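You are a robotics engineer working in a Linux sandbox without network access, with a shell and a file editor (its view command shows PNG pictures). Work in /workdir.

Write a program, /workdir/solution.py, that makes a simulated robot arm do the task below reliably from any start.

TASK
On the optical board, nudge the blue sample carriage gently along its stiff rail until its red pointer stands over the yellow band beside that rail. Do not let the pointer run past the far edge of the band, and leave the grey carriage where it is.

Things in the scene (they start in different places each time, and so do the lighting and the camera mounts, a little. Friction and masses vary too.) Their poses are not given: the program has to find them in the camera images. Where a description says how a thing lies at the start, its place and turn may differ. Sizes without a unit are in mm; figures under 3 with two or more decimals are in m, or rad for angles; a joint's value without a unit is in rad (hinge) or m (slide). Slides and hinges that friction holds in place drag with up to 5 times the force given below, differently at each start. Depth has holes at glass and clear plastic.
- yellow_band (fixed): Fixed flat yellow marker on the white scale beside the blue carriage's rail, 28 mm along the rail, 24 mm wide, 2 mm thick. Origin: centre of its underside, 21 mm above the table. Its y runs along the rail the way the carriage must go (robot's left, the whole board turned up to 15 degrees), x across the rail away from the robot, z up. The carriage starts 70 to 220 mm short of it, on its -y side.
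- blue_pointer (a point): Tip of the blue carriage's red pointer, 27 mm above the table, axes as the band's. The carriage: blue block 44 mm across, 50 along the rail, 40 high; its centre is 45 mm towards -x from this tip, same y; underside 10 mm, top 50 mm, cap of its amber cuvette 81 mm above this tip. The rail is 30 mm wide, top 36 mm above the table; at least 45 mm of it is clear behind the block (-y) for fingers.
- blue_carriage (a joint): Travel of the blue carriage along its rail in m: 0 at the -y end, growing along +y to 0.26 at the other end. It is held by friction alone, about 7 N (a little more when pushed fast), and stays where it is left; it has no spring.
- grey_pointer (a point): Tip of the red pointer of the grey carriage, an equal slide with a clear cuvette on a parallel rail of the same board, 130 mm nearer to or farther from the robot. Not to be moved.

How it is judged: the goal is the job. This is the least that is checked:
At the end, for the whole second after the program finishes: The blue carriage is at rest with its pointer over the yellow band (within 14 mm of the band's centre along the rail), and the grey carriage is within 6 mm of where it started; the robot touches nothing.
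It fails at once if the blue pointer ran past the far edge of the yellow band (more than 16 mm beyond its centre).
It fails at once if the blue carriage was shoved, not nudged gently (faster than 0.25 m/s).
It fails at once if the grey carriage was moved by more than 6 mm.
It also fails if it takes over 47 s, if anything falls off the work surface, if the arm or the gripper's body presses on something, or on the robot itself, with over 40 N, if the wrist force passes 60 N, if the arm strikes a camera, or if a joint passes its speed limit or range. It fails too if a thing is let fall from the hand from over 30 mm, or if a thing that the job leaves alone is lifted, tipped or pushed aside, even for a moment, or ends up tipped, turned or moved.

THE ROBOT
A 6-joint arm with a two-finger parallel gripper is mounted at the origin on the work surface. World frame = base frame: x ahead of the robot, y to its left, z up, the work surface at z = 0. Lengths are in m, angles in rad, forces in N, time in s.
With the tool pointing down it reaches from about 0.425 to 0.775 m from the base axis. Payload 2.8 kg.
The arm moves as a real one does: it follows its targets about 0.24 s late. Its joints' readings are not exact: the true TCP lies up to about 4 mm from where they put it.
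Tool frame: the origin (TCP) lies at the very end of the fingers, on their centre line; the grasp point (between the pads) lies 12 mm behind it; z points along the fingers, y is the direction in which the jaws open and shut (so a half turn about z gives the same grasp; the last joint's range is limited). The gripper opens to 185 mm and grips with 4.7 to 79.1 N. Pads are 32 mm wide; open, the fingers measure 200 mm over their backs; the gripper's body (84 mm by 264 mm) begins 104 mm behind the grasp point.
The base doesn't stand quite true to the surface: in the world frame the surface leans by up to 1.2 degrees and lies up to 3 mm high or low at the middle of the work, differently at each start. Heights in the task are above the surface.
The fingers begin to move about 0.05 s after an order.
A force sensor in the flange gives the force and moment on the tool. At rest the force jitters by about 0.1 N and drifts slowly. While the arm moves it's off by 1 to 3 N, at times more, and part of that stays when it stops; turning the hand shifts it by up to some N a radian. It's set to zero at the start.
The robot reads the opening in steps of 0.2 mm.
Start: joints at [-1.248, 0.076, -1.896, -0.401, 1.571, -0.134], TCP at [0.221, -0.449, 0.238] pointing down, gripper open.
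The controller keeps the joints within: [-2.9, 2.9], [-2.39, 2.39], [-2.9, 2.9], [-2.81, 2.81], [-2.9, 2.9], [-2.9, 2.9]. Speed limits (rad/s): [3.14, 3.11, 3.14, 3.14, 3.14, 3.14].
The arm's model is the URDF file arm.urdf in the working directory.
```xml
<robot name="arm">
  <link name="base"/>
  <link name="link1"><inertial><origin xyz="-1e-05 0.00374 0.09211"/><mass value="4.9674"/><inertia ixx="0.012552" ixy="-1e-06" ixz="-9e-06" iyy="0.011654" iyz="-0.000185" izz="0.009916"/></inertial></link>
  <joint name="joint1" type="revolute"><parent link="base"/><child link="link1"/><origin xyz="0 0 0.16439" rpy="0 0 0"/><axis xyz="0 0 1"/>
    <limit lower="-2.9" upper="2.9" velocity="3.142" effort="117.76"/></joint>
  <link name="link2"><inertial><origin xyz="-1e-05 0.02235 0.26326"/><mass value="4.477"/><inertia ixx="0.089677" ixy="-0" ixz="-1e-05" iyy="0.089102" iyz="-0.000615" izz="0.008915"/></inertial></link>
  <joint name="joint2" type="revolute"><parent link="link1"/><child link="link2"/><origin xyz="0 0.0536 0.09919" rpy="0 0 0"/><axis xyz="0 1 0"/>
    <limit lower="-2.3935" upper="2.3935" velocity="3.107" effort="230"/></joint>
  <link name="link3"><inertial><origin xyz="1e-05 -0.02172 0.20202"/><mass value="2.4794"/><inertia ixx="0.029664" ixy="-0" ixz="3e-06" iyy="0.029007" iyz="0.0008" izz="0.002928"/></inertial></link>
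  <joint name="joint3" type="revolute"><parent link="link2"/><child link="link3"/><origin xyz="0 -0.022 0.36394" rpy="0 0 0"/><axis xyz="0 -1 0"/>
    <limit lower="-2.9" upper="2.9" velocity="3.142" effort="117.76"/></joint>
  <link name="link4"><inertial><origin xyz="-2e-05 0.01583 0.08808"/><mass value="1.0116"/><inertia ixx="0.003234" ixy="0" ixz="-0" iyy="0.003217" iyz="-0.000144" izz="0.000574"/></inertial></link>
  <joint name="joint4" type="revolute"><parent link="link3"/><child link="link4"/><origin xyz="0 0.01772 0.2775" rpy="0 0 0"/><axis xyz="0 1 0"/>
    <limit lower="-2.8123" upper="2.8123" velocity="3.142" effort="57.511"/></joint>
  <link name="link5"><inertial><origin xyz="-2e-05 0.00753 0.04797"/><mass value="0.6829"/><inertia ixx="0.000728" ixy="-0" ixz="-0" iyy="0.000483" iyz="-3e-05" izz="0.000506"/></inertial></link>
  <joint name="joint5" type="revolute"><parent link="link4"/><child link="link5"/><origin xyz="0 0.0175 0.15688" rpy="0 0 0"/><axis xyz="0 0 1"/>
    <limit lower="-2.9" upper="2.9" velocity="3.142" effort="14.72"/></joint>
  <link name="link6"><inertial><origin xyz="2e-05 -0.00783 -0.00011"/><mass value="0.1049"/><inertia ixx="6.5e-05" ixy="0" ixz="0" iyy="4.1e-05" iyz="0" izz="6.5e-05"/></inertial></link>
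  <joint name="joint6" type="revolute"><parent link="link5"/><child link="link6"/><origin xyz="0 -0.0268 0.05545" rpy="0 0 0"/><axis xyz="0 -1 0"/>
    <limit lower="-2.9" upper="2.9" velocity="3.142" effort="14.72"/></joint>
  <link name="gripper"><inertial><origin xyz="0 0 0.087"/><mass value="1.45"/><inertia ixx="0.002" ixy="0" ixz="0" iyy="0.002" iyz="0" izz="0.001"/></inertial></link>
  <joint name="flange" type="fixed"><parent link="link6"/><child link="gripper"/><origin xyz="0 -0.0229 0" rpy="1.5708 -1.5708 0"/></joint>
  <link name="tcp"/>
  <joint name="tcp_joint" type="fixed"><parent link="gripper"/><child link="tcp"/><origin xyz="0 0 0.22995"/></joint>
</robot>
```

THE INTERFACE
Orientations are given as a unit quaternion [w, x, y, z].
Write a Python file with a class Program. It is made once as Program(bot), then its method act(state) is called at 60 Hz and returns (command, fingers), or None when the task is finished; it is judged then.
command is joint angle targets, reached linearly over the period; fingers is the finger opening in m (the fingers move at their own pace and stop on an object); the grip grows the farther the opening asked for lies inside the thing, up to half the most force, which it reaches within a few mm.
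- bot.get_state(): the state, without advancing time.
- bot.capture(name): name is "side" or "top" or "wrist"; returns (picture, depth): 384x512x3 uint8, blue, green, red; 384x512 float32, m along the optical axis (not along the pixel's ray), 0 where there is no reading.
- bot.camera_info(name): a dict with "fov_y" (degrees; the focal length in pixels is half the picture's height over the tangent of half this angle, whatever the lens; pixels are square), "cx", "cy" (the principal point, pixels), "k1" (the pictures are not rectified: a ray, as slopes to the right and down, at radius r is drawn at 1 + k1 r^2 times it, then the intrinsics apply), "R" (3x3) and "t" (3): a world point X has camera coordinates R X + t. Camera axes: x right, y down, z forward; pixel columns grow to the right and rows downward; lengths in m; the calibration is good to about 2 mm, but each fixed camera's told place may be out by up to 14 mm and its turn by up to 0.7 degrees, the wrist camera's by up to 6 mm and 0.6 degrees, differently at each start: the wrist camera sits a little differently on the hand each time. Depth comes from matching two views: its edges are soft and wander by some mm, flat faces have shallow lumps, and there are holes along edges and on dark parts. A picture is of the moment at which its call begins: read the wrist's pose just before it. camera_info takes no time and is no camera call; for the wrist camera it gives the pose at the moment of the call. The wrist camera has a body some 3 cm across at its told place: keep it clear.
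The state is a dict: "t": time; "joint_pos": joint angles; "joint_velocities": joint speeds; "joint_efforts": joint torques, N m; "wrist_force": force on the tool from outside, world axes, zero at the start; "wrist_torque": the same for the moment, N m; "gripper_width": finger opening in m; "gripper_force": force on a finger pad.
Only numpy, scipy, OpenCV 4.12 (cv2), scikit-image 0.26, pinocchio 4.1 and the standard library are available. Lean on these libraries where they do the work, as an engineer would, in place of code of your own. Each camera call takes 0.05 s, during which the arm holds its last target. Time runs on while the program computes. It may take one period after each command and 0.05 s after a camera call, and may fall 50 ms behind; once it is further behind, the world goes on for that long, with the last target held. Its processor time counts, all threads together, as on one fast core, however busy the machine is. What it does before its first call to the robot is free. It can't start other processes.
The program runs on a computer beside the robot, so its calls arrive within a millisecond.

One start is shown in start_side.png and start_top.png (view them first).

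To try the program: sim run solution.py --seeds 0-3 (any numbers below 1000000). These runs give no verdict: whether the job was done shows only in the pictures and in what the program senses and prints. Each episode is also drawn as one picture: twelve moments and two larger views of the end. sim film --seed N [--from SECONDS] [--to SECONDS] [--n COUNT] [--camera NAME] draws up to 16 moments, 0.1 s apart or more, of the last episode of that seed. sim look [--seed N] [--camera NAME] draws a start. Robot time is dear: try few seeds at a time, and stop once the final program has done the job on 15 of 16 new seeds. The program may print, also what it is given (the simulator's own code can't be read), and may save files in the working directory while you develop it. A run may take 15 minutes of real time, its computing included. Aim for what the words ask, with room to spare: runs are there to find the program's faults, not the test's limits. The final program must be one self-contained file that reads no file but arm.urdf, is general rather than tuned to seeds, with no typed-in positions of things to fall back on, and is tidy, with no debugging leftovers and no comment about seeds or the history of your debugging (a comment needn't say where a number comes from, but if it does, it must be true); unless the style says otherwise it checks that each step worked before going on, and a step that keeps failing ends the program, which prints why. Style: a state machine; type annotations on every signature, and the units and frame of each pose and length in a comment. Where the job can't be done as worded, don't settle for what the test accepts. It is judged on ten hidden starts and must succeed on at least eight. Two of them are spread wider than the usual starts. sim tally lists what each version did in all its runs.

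View /workdir/start_side.png

View /workdir/start_top.png

```bash
cd /workdir; ls -la; cat arm.urdf | head -60; sim --help; nproc
```

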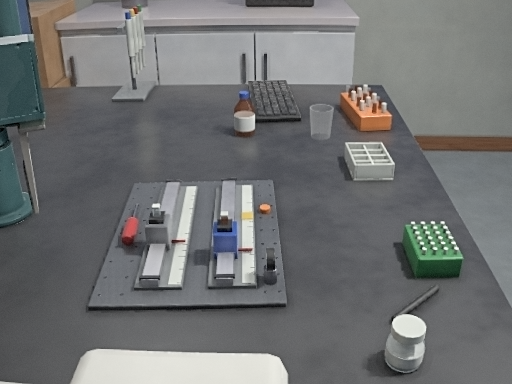

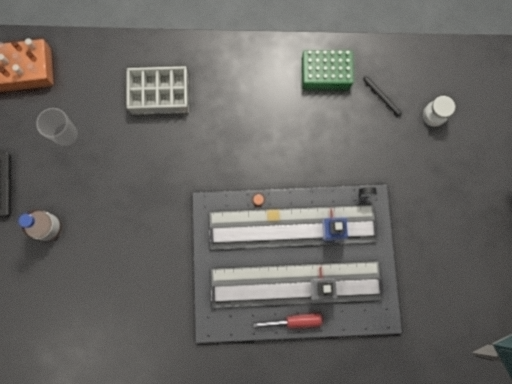

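```text
total 500
drwxr-xr-x  3 agent agent   4096 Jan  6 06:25 .
drwxr-xr-x 23 root  root    4096 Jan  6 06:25 ..
-rw-r--r--  1 agent agent   3038 Jan  1  1970 arm.urdf
drwxr-xr-x  2 agent agent   4096 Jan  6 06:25 pics
-rw-r--r--  1 agent agent 246566 Jan  1  1970 start_side.png
-rw-r--r--  1 agent agent 245439 Jan  1  1970 start_top.png
<robot name="arm">
  <link name="base"/>
  <link name="link1"><inertial><origin xyz="-1e-05 0.00374 0.09211"/><mass value="4.9674"/><inertia ixx="0.012552" ixy="-1e-06" ixz="-9e-06" iyy="0.011654" iyz="-0.000185" izz="0.009916"/></inertial></link>
  <joint name="joint1" type="revolute"><parent link="base"/><child link="link1"/><origin xyz="0 0 0.16439" rpy="0 0 0"/><axis xyz="0 0 1"/>
    <limit lower="-2.9" upper="2.9" velocity="3.142" effort="117.76"/></joint>
  <link name="link2"><inertial><origin xyz="-1e-05 0.02235 0.26326"/><mass value="4.477"/><inertia ixx="0.089677" ixy="-0" ixz="-1e-05" iyy="0.089102" iyz="-0.000615" izz="0.008915"/></inertial></link>
  <joint name="joint2" type="revolute"><parent link="link1"/><child link="link2"/><origin xyz="0 0.0536 0.09919" rpy="0 0 0"/><axis xyz="0 1 0"/>
    <limit lower="-2.3935" upper="2.3935" velocity="3.107" effort="230"/></joint>
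  <link name="link3"><inertial><origin xyz="1e-05 -0.02172 0.20202"/><mass value="2.4794"/><inertia ixx="0.029664" ixy="-0" ixz="3e-06" iyy="0.029007" iyz="0.0008" izz="0.002928"/></inertial></link>
  <joint name="joint3" type="revolute"><parent link="link2"/><child link="link3"/><origin xyz="0 -0.022 0.36394" rpy="0 0 0"/><axis xyz="0 -1 0"/>
    <limit lower="-2.9" upper="2.9" velocity="3.142" effort="117.76"/></joint>
  <link name="link4"><inertial><origin xyz="-2e-05 0.01583 0.08808"/><mass value="1.0116"/><inertia ixx="0.003234" ixy="0" ixz="-0" iyy="0.003217" iyz="-0.000144" izz="0.000574"/></inertial></link>
  <joint name="joint4" type="revolute"><parent link="link3"/><child link="link4"/><origin xyz="0 0.01772 0.2775" rpy="0 0 0"/><axis xyz="0 1 0"/>
    <limit lower="-2.8123" upper="2.8123" velocity="3.142" effort="57.511"/></joint>
  <link name="link5"><inertial><origin xyz="-2e-05 0.00753 0.04797"/><mass value="0.6829"/><inertia ixx="0.000728" ixy="-0" ixz="-0" iyy="0.000483" iyz="-3e-05" izz="0.000506"/></inertial></link>
  <joint name="joint5" type="revolute"><parent link="link4"/><child link="link5"/><origin xyz="0 0.0175 0.15688" rpy="0 0 0"/><axis xyz="0 0 1"/>
    <limit lower="-2.9" upper="2.9" velocity="3.142" effort="14.72"/></joint>
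  <link name="link6"><inertial><origin xyz="2e-05 -0.00783 -0.00011"/><mass value="0.1049"/><inertia ixx="6.5e-05" ixy="0" ixz="0" iyy="4.1e-05" iyz="0" izz="6.5e-05"/></inertial></link>
  <joint name="joint6" type="revolute"><parent link="link5"/><child link="link6"/><origin xyz="0 -0.0268 0.05545" rpy="0 0 0"/><axis xyz="0 -1 0"/>
    <limit lower="-2.9" upper="2.9" velocity="3.142" effort="14.72"/></joint>
  <link name="gripper"><inertial><origin xyz="0 0 0.087"/><mass value="1.45"/><inertia ixx="0.002" ixy="0" ixz="0" iyy="0.002" iyz="0" izz="0.001"/></inertial></link>
  <joint name="flange" type="fixed"><parent link="link6"/><child link="gripper"/><origin xyz="0 -0.0229 0" rpy="1.5708 -1.5708 0"/></joint>
  <link name="tcp"/>
  <joint name="tcp_joint" type="fixed"><parent link="gripper"/><child link="tcp"/><origin xyz="0 0 0.22995"/></joint>
</robot>usage: sim [-h] {run,look,film,tally} ...

positional arguments:
  {run,look,film,tally}

options:
  -h, --help            show this help message and exit
4
```

```bash
cd /workdir; sim run --help; sim look --help; sim film --help; ls pics; for s in 1 2 3 4 5 6; do sim look --seed $s; done; ls pics; python3 -c "import cv2, pinocchio; print('ok')"
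```

```text
usage: sim run [-h] [--seeds SEEDS] [--film] program

positional arguments:
  program

options:
  -h, --help     show this help message and exit
  --seeds SEEDS
  --film
usage: sim look [-h] [--seed SEED] [--camera CAMERA]

options:
  -h, --help       show this help message and exit
  --seed SEED
  --camera CAMERA
usage: sim film [-h] [--seed SEED] [--from START] [--to STOP] [--n N]
                [--camera CAMERA]

options:
  -h, --help       show this help message and exit
  --seed SEED
  --from START
  --to STOP
  --n N
  --camera CAMERA
picture: /workdir/pics/look_1.png
picture: /workdir/pics/look_2.png
picture: /workdir/pics/look_3.png
picture: /workdir/pics/look_4.png
picture: /workdir/pics/look_5.png
picture: /workdir/pics/look_6.png
look_1.png
look_2.png
look_3.png
look_4.png
look_5.png
look_6.png
ok
```

View /workdir/pics/look_1.png

View /workdir/pics/look_2.png

View /workdir/pics/look_3.png

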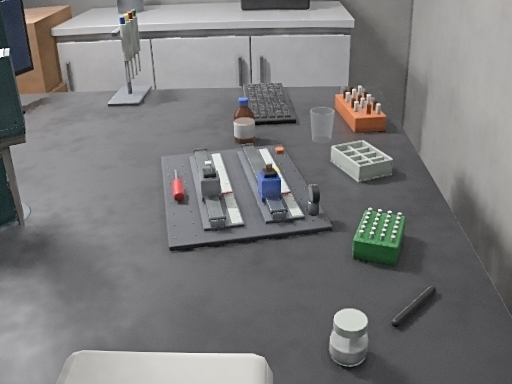

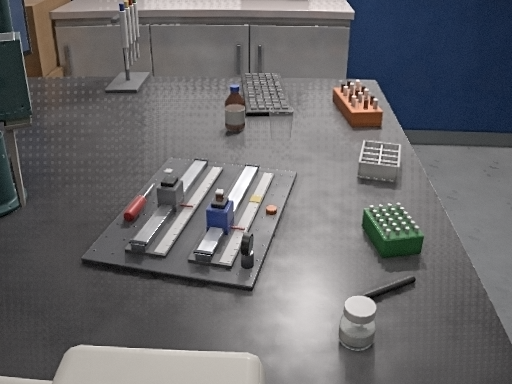

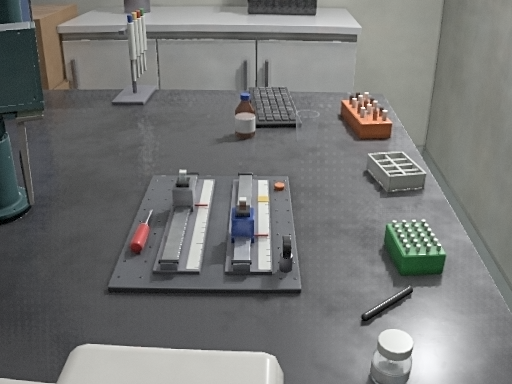

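```bash
cd /workdir; mkdir -p dev; cat > dev/probe.py <<'E'
import numpy as np, pickle, pinocchio as pin, time
class Program:
    def __init__(s,bot):
        s.bot=bot; s.m=pin.buildModelFromUrdf('arm.urdf'); s.d=s.m.createData(); s.f=s.m.getFrameId('tcp'); s.done=False
    def act(s,st):
        q=np.array(st['joint_pos']); pin.framesForwardKinematics(s.m,s.d,q); T=s.d.oMf[s.f].homogeneous.copy()
        out={'st':st,'T':T}
        np.set_printoptions(precision=4,suppress=True)
        print(st,T)
        for c in ('side','top','wrist'):
            i=s.bot.camera_info(c); out[c]=(i,)+tuple(s.bot.capture(c))
            R=np.array(i['R']);t=np.array(i['t']);print(c,i,-R.T@t)
        C=np.eye(4);C[:3,:3]=R.T;C[:3,3]=-R.T@t
        print(np.linalg.inv(T)@C)
        pickle.dump(out,open('dev/p_%d.pkl'%(time.time()*1000),'wb'))
        return None
E
sim run dev/probe.py --seeds 0-0; ls dev pics
```

```text
seed 0: ran (1.45 s)
  peaks (forces smoothed over 0.04 s; joint_speed as a share of its limit): {'wrist_N': 0.02, 'joint_speed': 0.0}
  printed:
    {'t': 0.0, 'joint_pos': array([-1.248 ,  0.0767, -1.8965, -0.4005,  1.5708, -0.134 ]), 'joint_velocities': array([ 0.0018, -0.0011, -0.0037, -0.0009, -0.0029,  0.0003]), 'joint_efforts': array([ -0.0994, -27.1996,  18.1639,  -5.4398,  -0.01  ,   0.0112]), 'wrist_force': array([0., 0., 0.]), 'wrist_torque': array([-0.0001, -0.0012,  0.0007]), 'gripper_force': 0.0, 'gripper_width': 0.184644} [[ 0.4411 -0.8975 -0.0006  0.2204]
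     [-0.8975 -0.4411  0.0018 -0.4483]
     [-0.0019 -0.0003 -1.      0.2377]
     [ 0.      0.      0.      1.    ]]
    side {'fov_y': 39.88176821219407, 'cx': 260.551931407996, 'cy': 186.78737629864372, 'k1': -0.162092671335887, 'R': array([[ 0.9992,  0.041 ,  0.0032],
           [ 0.0206, -0.4306, -0.9023],
           [-0.0356,  0.9016, -0.4311]]), 't': array([-0.6206,  0.0464,  1.1917])} [ 0.6616 -1.0291  0.5576]
    top {'fov_y': 40.64607988963287, 'cx': 252.60661445708064, 'cy': 190.02965736410258, 'k1': 0.0303994759186361, 'R': array([[-0.013 , -0.9999, -0.01  ],
           [-0.9811,  0.0147, -0.1928],
           [ 0.1929,  0.0073, -0.9812]]), 't': array([0.0042, 0.6266, 1.0898])} [ 0.4046 -0.013   1.1901]
    wrist {'fov_y': 51.31813917175913, 'cx': 263.1622496271593, 'cy': 194.85260164266813, 'k1': -0.045917632239352815, 'R': array([[-0.8974, -0.4413, -0.0001],
           [-0.4264,  0.8672,  0.2573],
           [-0.1134,  0.231 , -0.9663]]), 't': array([0.0111, 0.4488, 0.5824])} [ 0.2673 -0.5188  0.4473]
    [[ 0.0002 -0.9668 -0.2555  0.0836]
     [ 1.      0.0002  0.0002 -0.0111]
     [-0.0001 -0.2555  0.9668 -0.2098]
     [ 0.      0.      0.      1.    ]]
1 run
dev:
p_1799216755873.pkl
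probe.py

pics:
look_1.png
look_2.png
look_3.png
look_4.png
look_5.png
look_6.png
```

```bash
cd /workdir; cat > dev/probe2.py <<'E'
import numpy as np, pickle, pinocchio as pin, time, cv2
class Program:
    def __init__(s,bot):
        s.bot=bot; s.m=pin.buildModelFromUrdf('arm.urdf'); s.d=s.m.createData(); s.f=s.m.getFrameId('tcp'); s.g=s.run(); s.out={}
    def fk(s,q):
        pin.framesForwardKinematics(s.m,s.d,q); return s.d.oMf[s.f].copy()
    def ik(s,p,yaw,q):
        R=pin.rpy.rpyToMatrix(np.pi,0,yaw); G=pin.SE3(R,np.array(p))
        for i in range(60):
            e=pin.log6(s.fk(q).actInv(G)).vector
            J=pin.computeFrameJacobian(s.m,s.d,q,s.f); q=q+0.5*np.linalg.solve(J.T@J+1e-4*np.eye(6),J.T@e)
        return q
    def snap(s,k):
        o={'st':s.bot.get_state()}
        for c in ('wrist','side','top'):
            i=s.bot.camera_info(c); o[c]=(i,)+tuple(s.bot.capture(c))
        s.out[k]=o
    def run(s):
        q=np.array(s.st['joint_pos']); s.snap('start')
        for k,p,w in (('over',[.56,0,.2],0),):
            q1=s.ik(p,0,q); print(q1)
            for i in range(240):
                u=min(1,i/180); yield q+(q1-q)*u*u*(3-2*u),w
            q=q1; s.snap(k); print(s.st)
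        pickle.dump(s.out,open('dev/q_%d.pkl'%(time.time()*1000),'wb'))
    def act(s,st):
        s.st=st; return next(s.g,None)
E
sim run dev/probe2.py --seeds 0-2; cat > dev/show.py <<'E'
import pickle,glob,cv2,numpy as np
rows=[]
for f in sorted(glob.glob('dev/q_*.pkl')):
    o=pickle.load(open(f,'rb'))
    d=o['over']['wrist'][2]
    rows.append(np.hstack([o['start']['top'][1],o['over']['side'][1],o['over']['wrist'][1],cv2.applyColorMap(np.clip((d-.15)/.3*255,0,255).astype('u1'),cv2.COLORMAP_TURBO)]))
cv2.imwrite('dev/a.png',np.vstack(rows))
E
python3 dev/show.py; ls pics
```

View /workdir/dev/a.png

```text
seed 0: ran (5.6 s)
  peaks (forces smoothed over 0.04 s; joint_speed as a share of its limit): {'wrist_N': 0.59, 'joint_speed': 0.18}
  printed:
    [-0.11960607  0.27980911 -1.79376194 -0.50277517  1.57079268 -0.11960975]
    {'t': 4.15, 'joint_pos': array([-0.11966724,  0.2797983 , -1.79376557, -0.50277371,  1.57080292,
           -0.11961519]), 'joint_velocities': array([ 0.00311068, -0.00201754, -0.00030252,  0.00377615, -0.00112455,
            0.002005  ]), 'joint_efforts': array([  4.51660097, -16.4816658 ,  24.03849533,  -8.15718187,
            -0.06023124,   0.74368438]), 'wrist_force': array([-11.55998755,  -3.67845529,  -0.21007744]), 'wrist_torque': array([-0.13456689,  0.36874817,  0.09338674]), 'gripper_force': 0.0, 'gripper_width': 0.000446}
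seed 1: ran (5.6 s)
  peaks (forces smoothed over 0.04 s; joint_speed as a share of its limit): {'wrist_N': 0.57, 'joint_speed': 0.18}
  printed:
    [-0.11960607  0.27980911 -1.79376194 -0.50277517  1.57079268 -0.11960975]
    {'t': 4.15, 'joint_pos': array([-0.11966338,  0.27979998, -1.79376459, -0.50276784,  1.5707976 ,
           -0.11961838]), 'joint_velocities': array([-0.0017238 , -0.00014038,  0.00024254,  0.00047219,  0.00096475,
           -0.00194347]), 'joint_efforts': array([ 4.77665875e+00, -1.61454471e+01,  2.41830400e+01, -8.22488849e+00,
            7.76942235e-03,  7.10367902e-01]), 'wrist_force': array([ 3.02273897,  7.63994432, -0.62073651]), 'wrist_torque': array([ 0.06475263, -0.01781546,  0.1395219 ]), 'gripper_force': 0.0, 'gripper_width': 0.000446}
seed 2: ran (5.6 s)
  peaks (forces smoothed over 0.04 s; joint_speed as a share of its limit): {'wrist_N': 0.6, 'joint_speed': 0.18}
  printed:
    [-0.11960607  0.27980911 -1.79376194 -0.50277517  1.57079268 -0.11960975]
    {'t': 4.15, 'joint_pos': array([-0.11966264,  0.27979747, -1.7937622 , -0.50277523,  1.57080827,
           -0.11961685]), 'joint_velocities': array([ 0.00025602,  0.00057106,  0.00170852, -0.00278099, -0.00022988,
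           -0.00068899]), 'joint_efforts': array([  4.45042512, -16.51261004,  24.03575686,  -8.18556273,
            -0.07091558,   0.66871169]), 'wrist_force': array([-0.07777892,  1.96024092,  0.71492137]), 'wrist_torque': array([-0.01234098, -0.01315607, -0.0047892 ]), 'gripper_force': 0.0, 'gripper_width': 0.000446}
seed 0 drawn, picture: /workdir/pics/film_4_0.png
seed 1 drawn, picture: /workdir/pics/film_4_1.png
seed 2 drawn, picture: /workdir/pics/film_4_2.png
3 run
film_4_0.png
film_4_1.png
film_4_2.png
look_1.png
look_2.png
look_3.png
look_4.png
look_5.png
look_6.png
```

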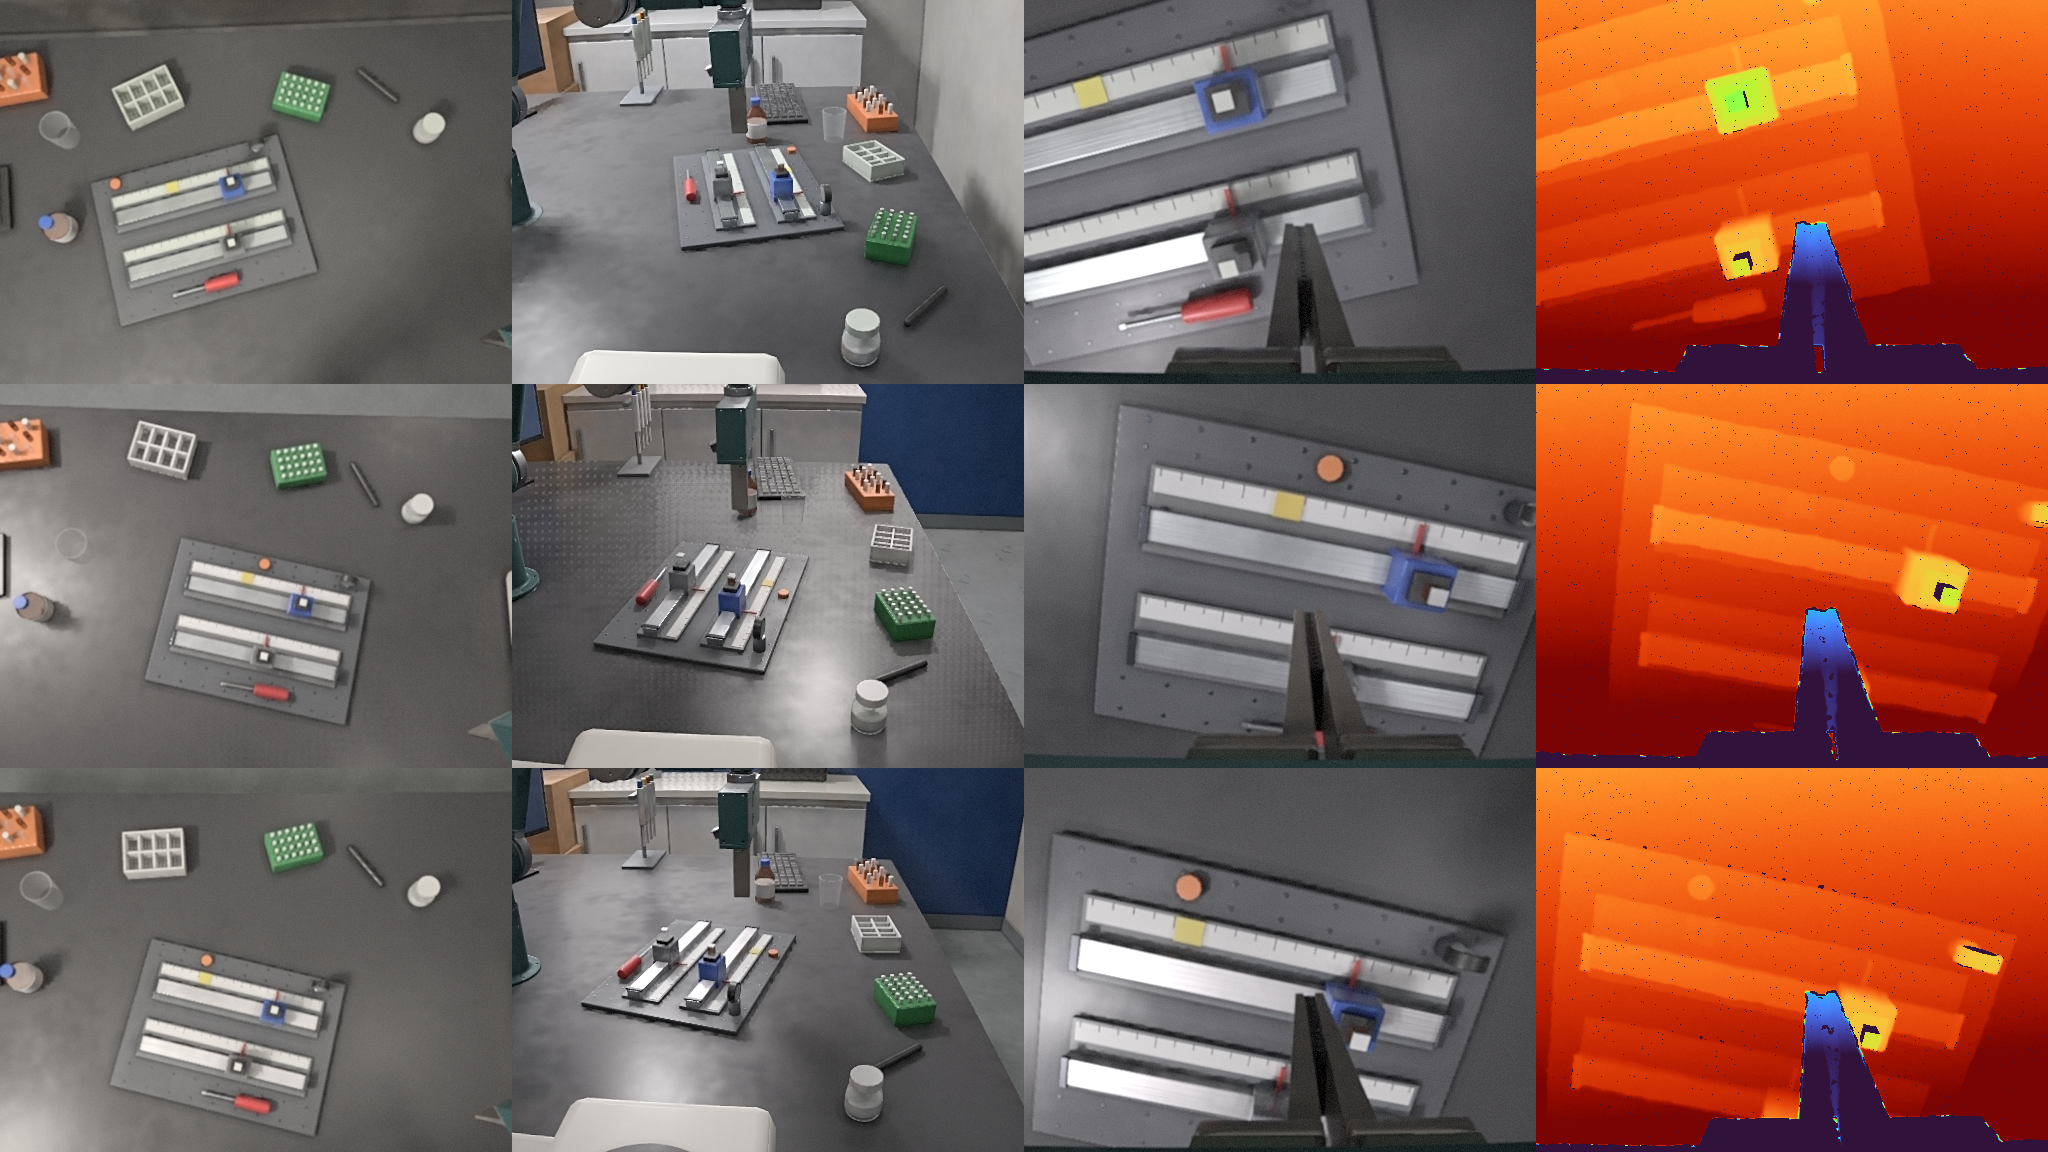

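```bash
cd /workdir; cat > dev/an.py <<'E'
import pickle,glob,cv2,numpy as np,pinocchio as pin
np.set_printoptions(precision=4,suppress=True,linewidth=150)
m=pin.buildModelFromUrdf('arm.urdf');d=m.createData();fid=m.getFrameId('tcp')
def cloud(i,dep):
    f=192/np.tan(np.radians(i['fov_y'])/2);K=np.array([[f,0,i['cx']],[0,f,i['cy']],[0,0,1]])
    uv=np.dstack(np.meshgrid(np.arange(512.),np.arange(384.))).reshape(-1,1,2)
    r=cv2.undistortPoints(uv,K,np.array([i['k1'],0,0,0])).reshape(384,512,2)
    P=np.dstack([r,np.ones((384,512))])*dep[...,None]
    return (P-i['t'])@i['R']
rows=[]
for f in sorted(glob.glob('dev/q_*.pkl')):
    o=pickle.load(open(f,'rb'))
    i,im,dep=o['over']['wrist'];P=cloud(i,dep)
    pin.framesForwardKinematics(m,d,o['over']['st']['joint_pos']);T=d.oMf[fid]
    L=(P-T.translation)@T.rotation
    print(f,o['over']['st']['wrist_force'])
    for z in np.arange(0.01,-.1,-.01):
        k=(dep>0)&(abs(L[...,2]-z)<.005)&(abs(L[...,1])<.05)
        if k.sum()>5: print(round(z,3),k.sum(),np.percentile(L[k][:,1],[1,99]),np.percentile(L[k][:,0],[10,50,90]))
    row=[]
    for (i,im,dep) in (o['over']['wrist'],o['start']['top']):
        P=cloud(i,dep);h=cv2.cvtColor(im,cv2.COLOR_BGR2HSV)
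        for n,k in dict(y=(h[...,0]>19)&(h[...,0]<35)&(h[...,1]>70),b=(h[...,0]>102)&(h[...,0]<125)&(h[...,1]>100),r=((h[...,0]>170)|(h[...,0]<6))&(h[...,1]>80),o=(h[...,0]>6)&(h[...,0]<18)&(h[...,1]>80)).items():
            N,lab,st,c=cv2.connectedComponentsWithStats(k.astype('u1'))
            for j in range(1,N):
                kk=(lab==j)&(dep>0)
                if kk.sum()>12: print(' ',n,kk.sum(),np.median(P[kk],0),np.median(h[kk],0))
        print()
        row.append(cv2.resize(cv2.applyColorMap(np.clip((P[...,2]+.01)/.11*255,0,255).astype('u1'),cv2.COLORMAP_TURBO),None,fx=1.3,fy=1.3))
    row.append(cv2.resize(o['over']['wrist'][1],None,fx=1.3,fy=1.3))
    rows.append(np.hstack(row))
cv2.imwrite('dev/a.png',np.vstack(rows))
E
python3 dev/an.py
```

View /workdir/dev/a.png

```text
dev/q_1799216787140.pkl [ 3.0227  7.6399 -0.6207]
0.01 20 [-0.0431  0.007 ] [-0.0095  0.0074  0.0091]
0.0 46 [-0.0191  0.0472] [-0.0031  0.0114  0.0126]
-0.01 194 [-0.0177  0.0045] [0.0114 0.0125 0.0134]
-0.02 244 [-0.0155  0.011 ] [0.0112 0.0124 0.0133]
-0.03 275 [-0.0155  0.0092] [0.0114 0.0124 0.013 ]
-0.04 357 [-0.0202  0.0104] [0.0112 0.0126 0.0132]
-0.05 427 [-0.0145  0.0113] [0.0113 0.0126 0.0133]
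-0.06 536 [-0.0167  0.0086] [0.0115 0.0128 0.0133]
-0.07 1353 [-0.0149  0.0074] [-0.0114  0.008   0.0132]
-0.08 776 [-0.0162  0.0289] [-0.0023  0.0128  0.0133]
-0.09 957 [-0.0196  0.027 ] [0.0008 0.0128 0.0134]
  y 725 [0.6434 0.198  0.0231] [ 26. 101. 208.]
  b 1237 [0.6315 0.0515 0.0768] [113. 113. 152.]
  r 97 [0.6726 0.0677 0.0278] [179.  94. 123.]
  r 125 [0.534  0.0674 0.0299] [178.  97. 102.]
  r 1758 [0.426  0.0829 0.0383] [179. 132. 172.]

  y 128 [0.6376 0.2093 0.0162] [ 27.  88. 226.]
  b 145 [0.6116 0.0672 0.07  ] [112. 110. 173.]
  b 109 [0.5519 0.4564 0.1259] [112. 121. 208.]
  r 479 [0.414  0.0987 0.03  ] [  1. 133. 194.]
  o 1975 [0.9026 0.554  0.0388] [ 10. 137. 192.]
  o 137 [0.6513 0.3426 0.0148] [ 10. 107. 199.]

dev/q_1799216787494.pkl [-0.0778  1.9602  0.7149]
0.01 22 [-0.0115  0.0335] [-0.0491  0.0005  0.0068]
0.0 57 [-0.0097  0.0109] [0.0047 0.0102 0.0112]
-0.01 213 [-0.0085  0.023 ] [0.0049 0.0107 0.0114]
-0.02 257 [-0.0096  0.0136] [0.0096 0.0107 0.0115]
-0.03 289 [-0.0083  0.0242] [0.0098 0.0109 0.0115]
-0.04 344 [-0.0086  0.0179] [0.0098 0.0108 0.0115]
-0.05 454 [-0.0098  0.0136] [0.0099 0.0106 0.0114]
-0.06 572 [-0.0096  0.0181] [0.009  0.0106 0.0113]
-0.07 1246 [-0.0115  0.0134] [-0.0104  0.0069  0.0111]
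-0.08 848 [-0.0257  0.0172] [-0.007   0.0106  0.0112]
-0.09 1044 [-0.0292  0.0311] [-0.0028  0.0106  0.0112]
  y 713 [0.6134 0.0102 0.0217] [ 23. 111. 195.]
  b 1603 [ 0.5597 -0.0923  0.0733] [114. 117. 143.]
  r 176 [ 0.5804 -0.1173  0.0255] [179. 110. 135.]
  r 73 [ 0.5327 -0.0039  0.2585] [  0. 113.  95.]
  o 639 [ 0.6488 -0.0293  0.0221] [ 10. 120. 195.]

  y 128 [0.63   0.0117 0.0271] [ 22.  94. 223.]
  b 96 [ 0.5446 -0.1059  0.0792] [114.  110.  136.5]
  r 448 [ 0.3705 -0.0453  0.0353] [  1.  134.5 165.5]
  o 1946 [0.931  0.5381 0.0644] [ 10.  123.  193.5]
  o 123 [ 0.6642 -0.0278  0.0231] [ 10. 103. 192.]

dev/q_1799216788195.pkl [-11.56    -3.6785  -0.2101]
0.01 21 [-0.0105  0.027 ] [-0.0683  0.0008  0.0082]
0.0 50 [-0.0097  0.0145] [-0.0055  0.0092  0.0118]
-0.01 183 [-0.0079  0.0318] [0.0051 0.0117 0.0125]
-0.02 253 [-0.0097  0.0182] [0.0104 0.0118 0.0124]
-0.03 281 [-0.0087  0.0173] [0.0085 0.0117 0.0124]
-0.04 369 [-0.0092  0.0121] [0.0104 0.0118 0.0124]
-0.05 400 [-0.0084  0.0157] [0.0108 0.0119 0.0125]
-0.06 552 [-0.0101  0.0151] [0.0104 0.0117 0.0126]
-0.07 1156 [-0.0103  0.012 ] [-0.0095  0.0097  0.0123]
-0.08 852 [-0.0102  0.0176] [-0.0062  0.0118  0.0124]
-0.09 1060 [-0.0272  0.0146] [-0.0043  0.0119  0.0124]
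  y 660 [0.5759 0.1057 0.0283] [ 25.  93. 202.]
  b 20 [ 0.5242 -0.0306  0.0395] [114.  107.5  92.5]
  b 13 [ 0.5216 -0.0415  0.0407] [115. 104.  75.]
  b 24 [ 0.5164 -0.0641  0.0403] [114.  108.5  69. ]
  b 834 [ 0.5131 -0.0529  0.0791] [113. 130. 104.]
  r 148 [ 0.531  -0.0559  0.0303] [178. 114. 108.]
  r 156 [0.4121 0.0186 0.0315] [178. 119. 104.]
  o 570 [0.6172 0.1028 0.0291] [ 10. 115. 205.]

  y 137 [0.5888 0.105  0.0288] [ 25.  93. 224.]
  b 121 [0.5934 0.5029 0.1401] [113. 113. 209.]
  b 63 [ 0.4916 -0.0421  0.0826] [113. 106. 156.]
  r 530 [ 0.3135 -0.001   0.0404] [  1.  137.  182.5]
  o 1886 [0.9272 0.5238 0.0574] [ 11. 138. 185.]
  o 135 [0.6301 0.1011 0.0267] [ 11. 104. 197.]
```

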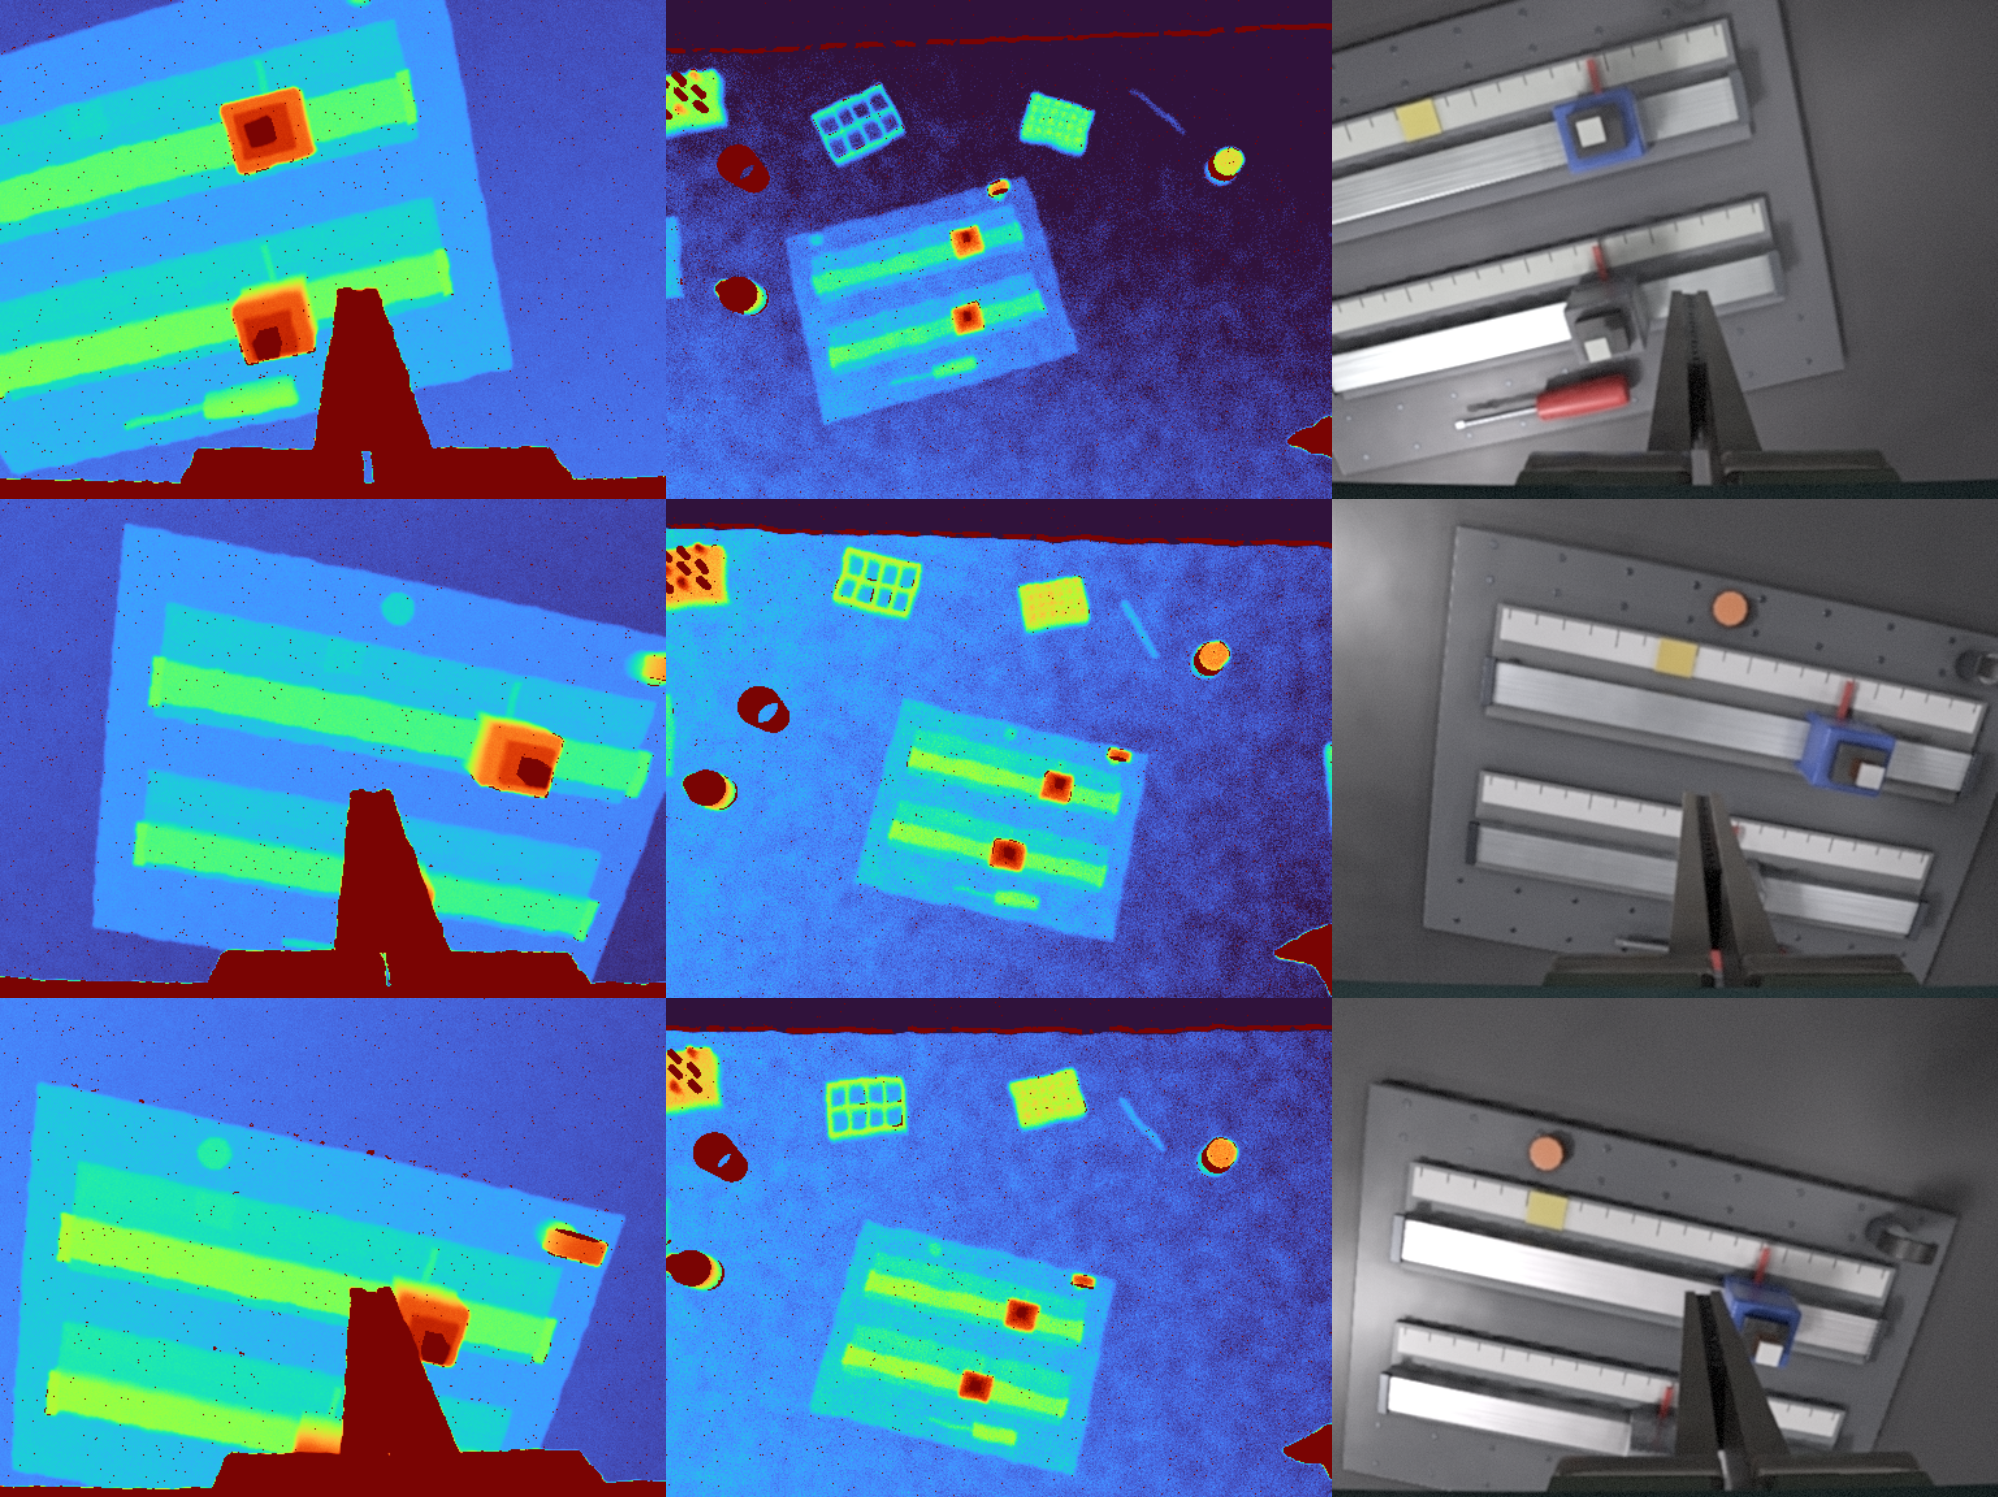

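```bash
cd /workdir; for s in $(seq 10 29); do sim look --seed $s --camera top >/dev/null; done; ls pics | head -40; python3 - <<'E'
import cv2,glob,numpy as np
fs=[glob.glob(f'pics/look_{s}*.png')[0] for s in range(10,30)]
im=[cv2.resize(cv2.imread(f),(400,300)) for f in fs]
cv2.imwrite('dev/a.png',np.vstack([np.hstack(im[i:i+5]) for i in range(0,20,5)]))
E
```

View /workdir/dev/a.png

```text
film_4_0.png
film_4_1.png
film_4_2.png
look_1.png
look_10.png
look_11.png
look_12.png
look_13.png
look_14.png
look_15.png
look_16.png
look_17.png
look_18.png
look_19.png
look_2.png
look_20.png
look_21.png
look_22.png
look_23.png
look_24.png
look_25.png
look_26.png
look_3.png
look_4.png
look_5.png
look_6.png
look_7.png
look_8.png
look_9.png
Traceback (most recent call last):
  File "<stdin>", line 2, in <module>
IndexError: list index out of range
```

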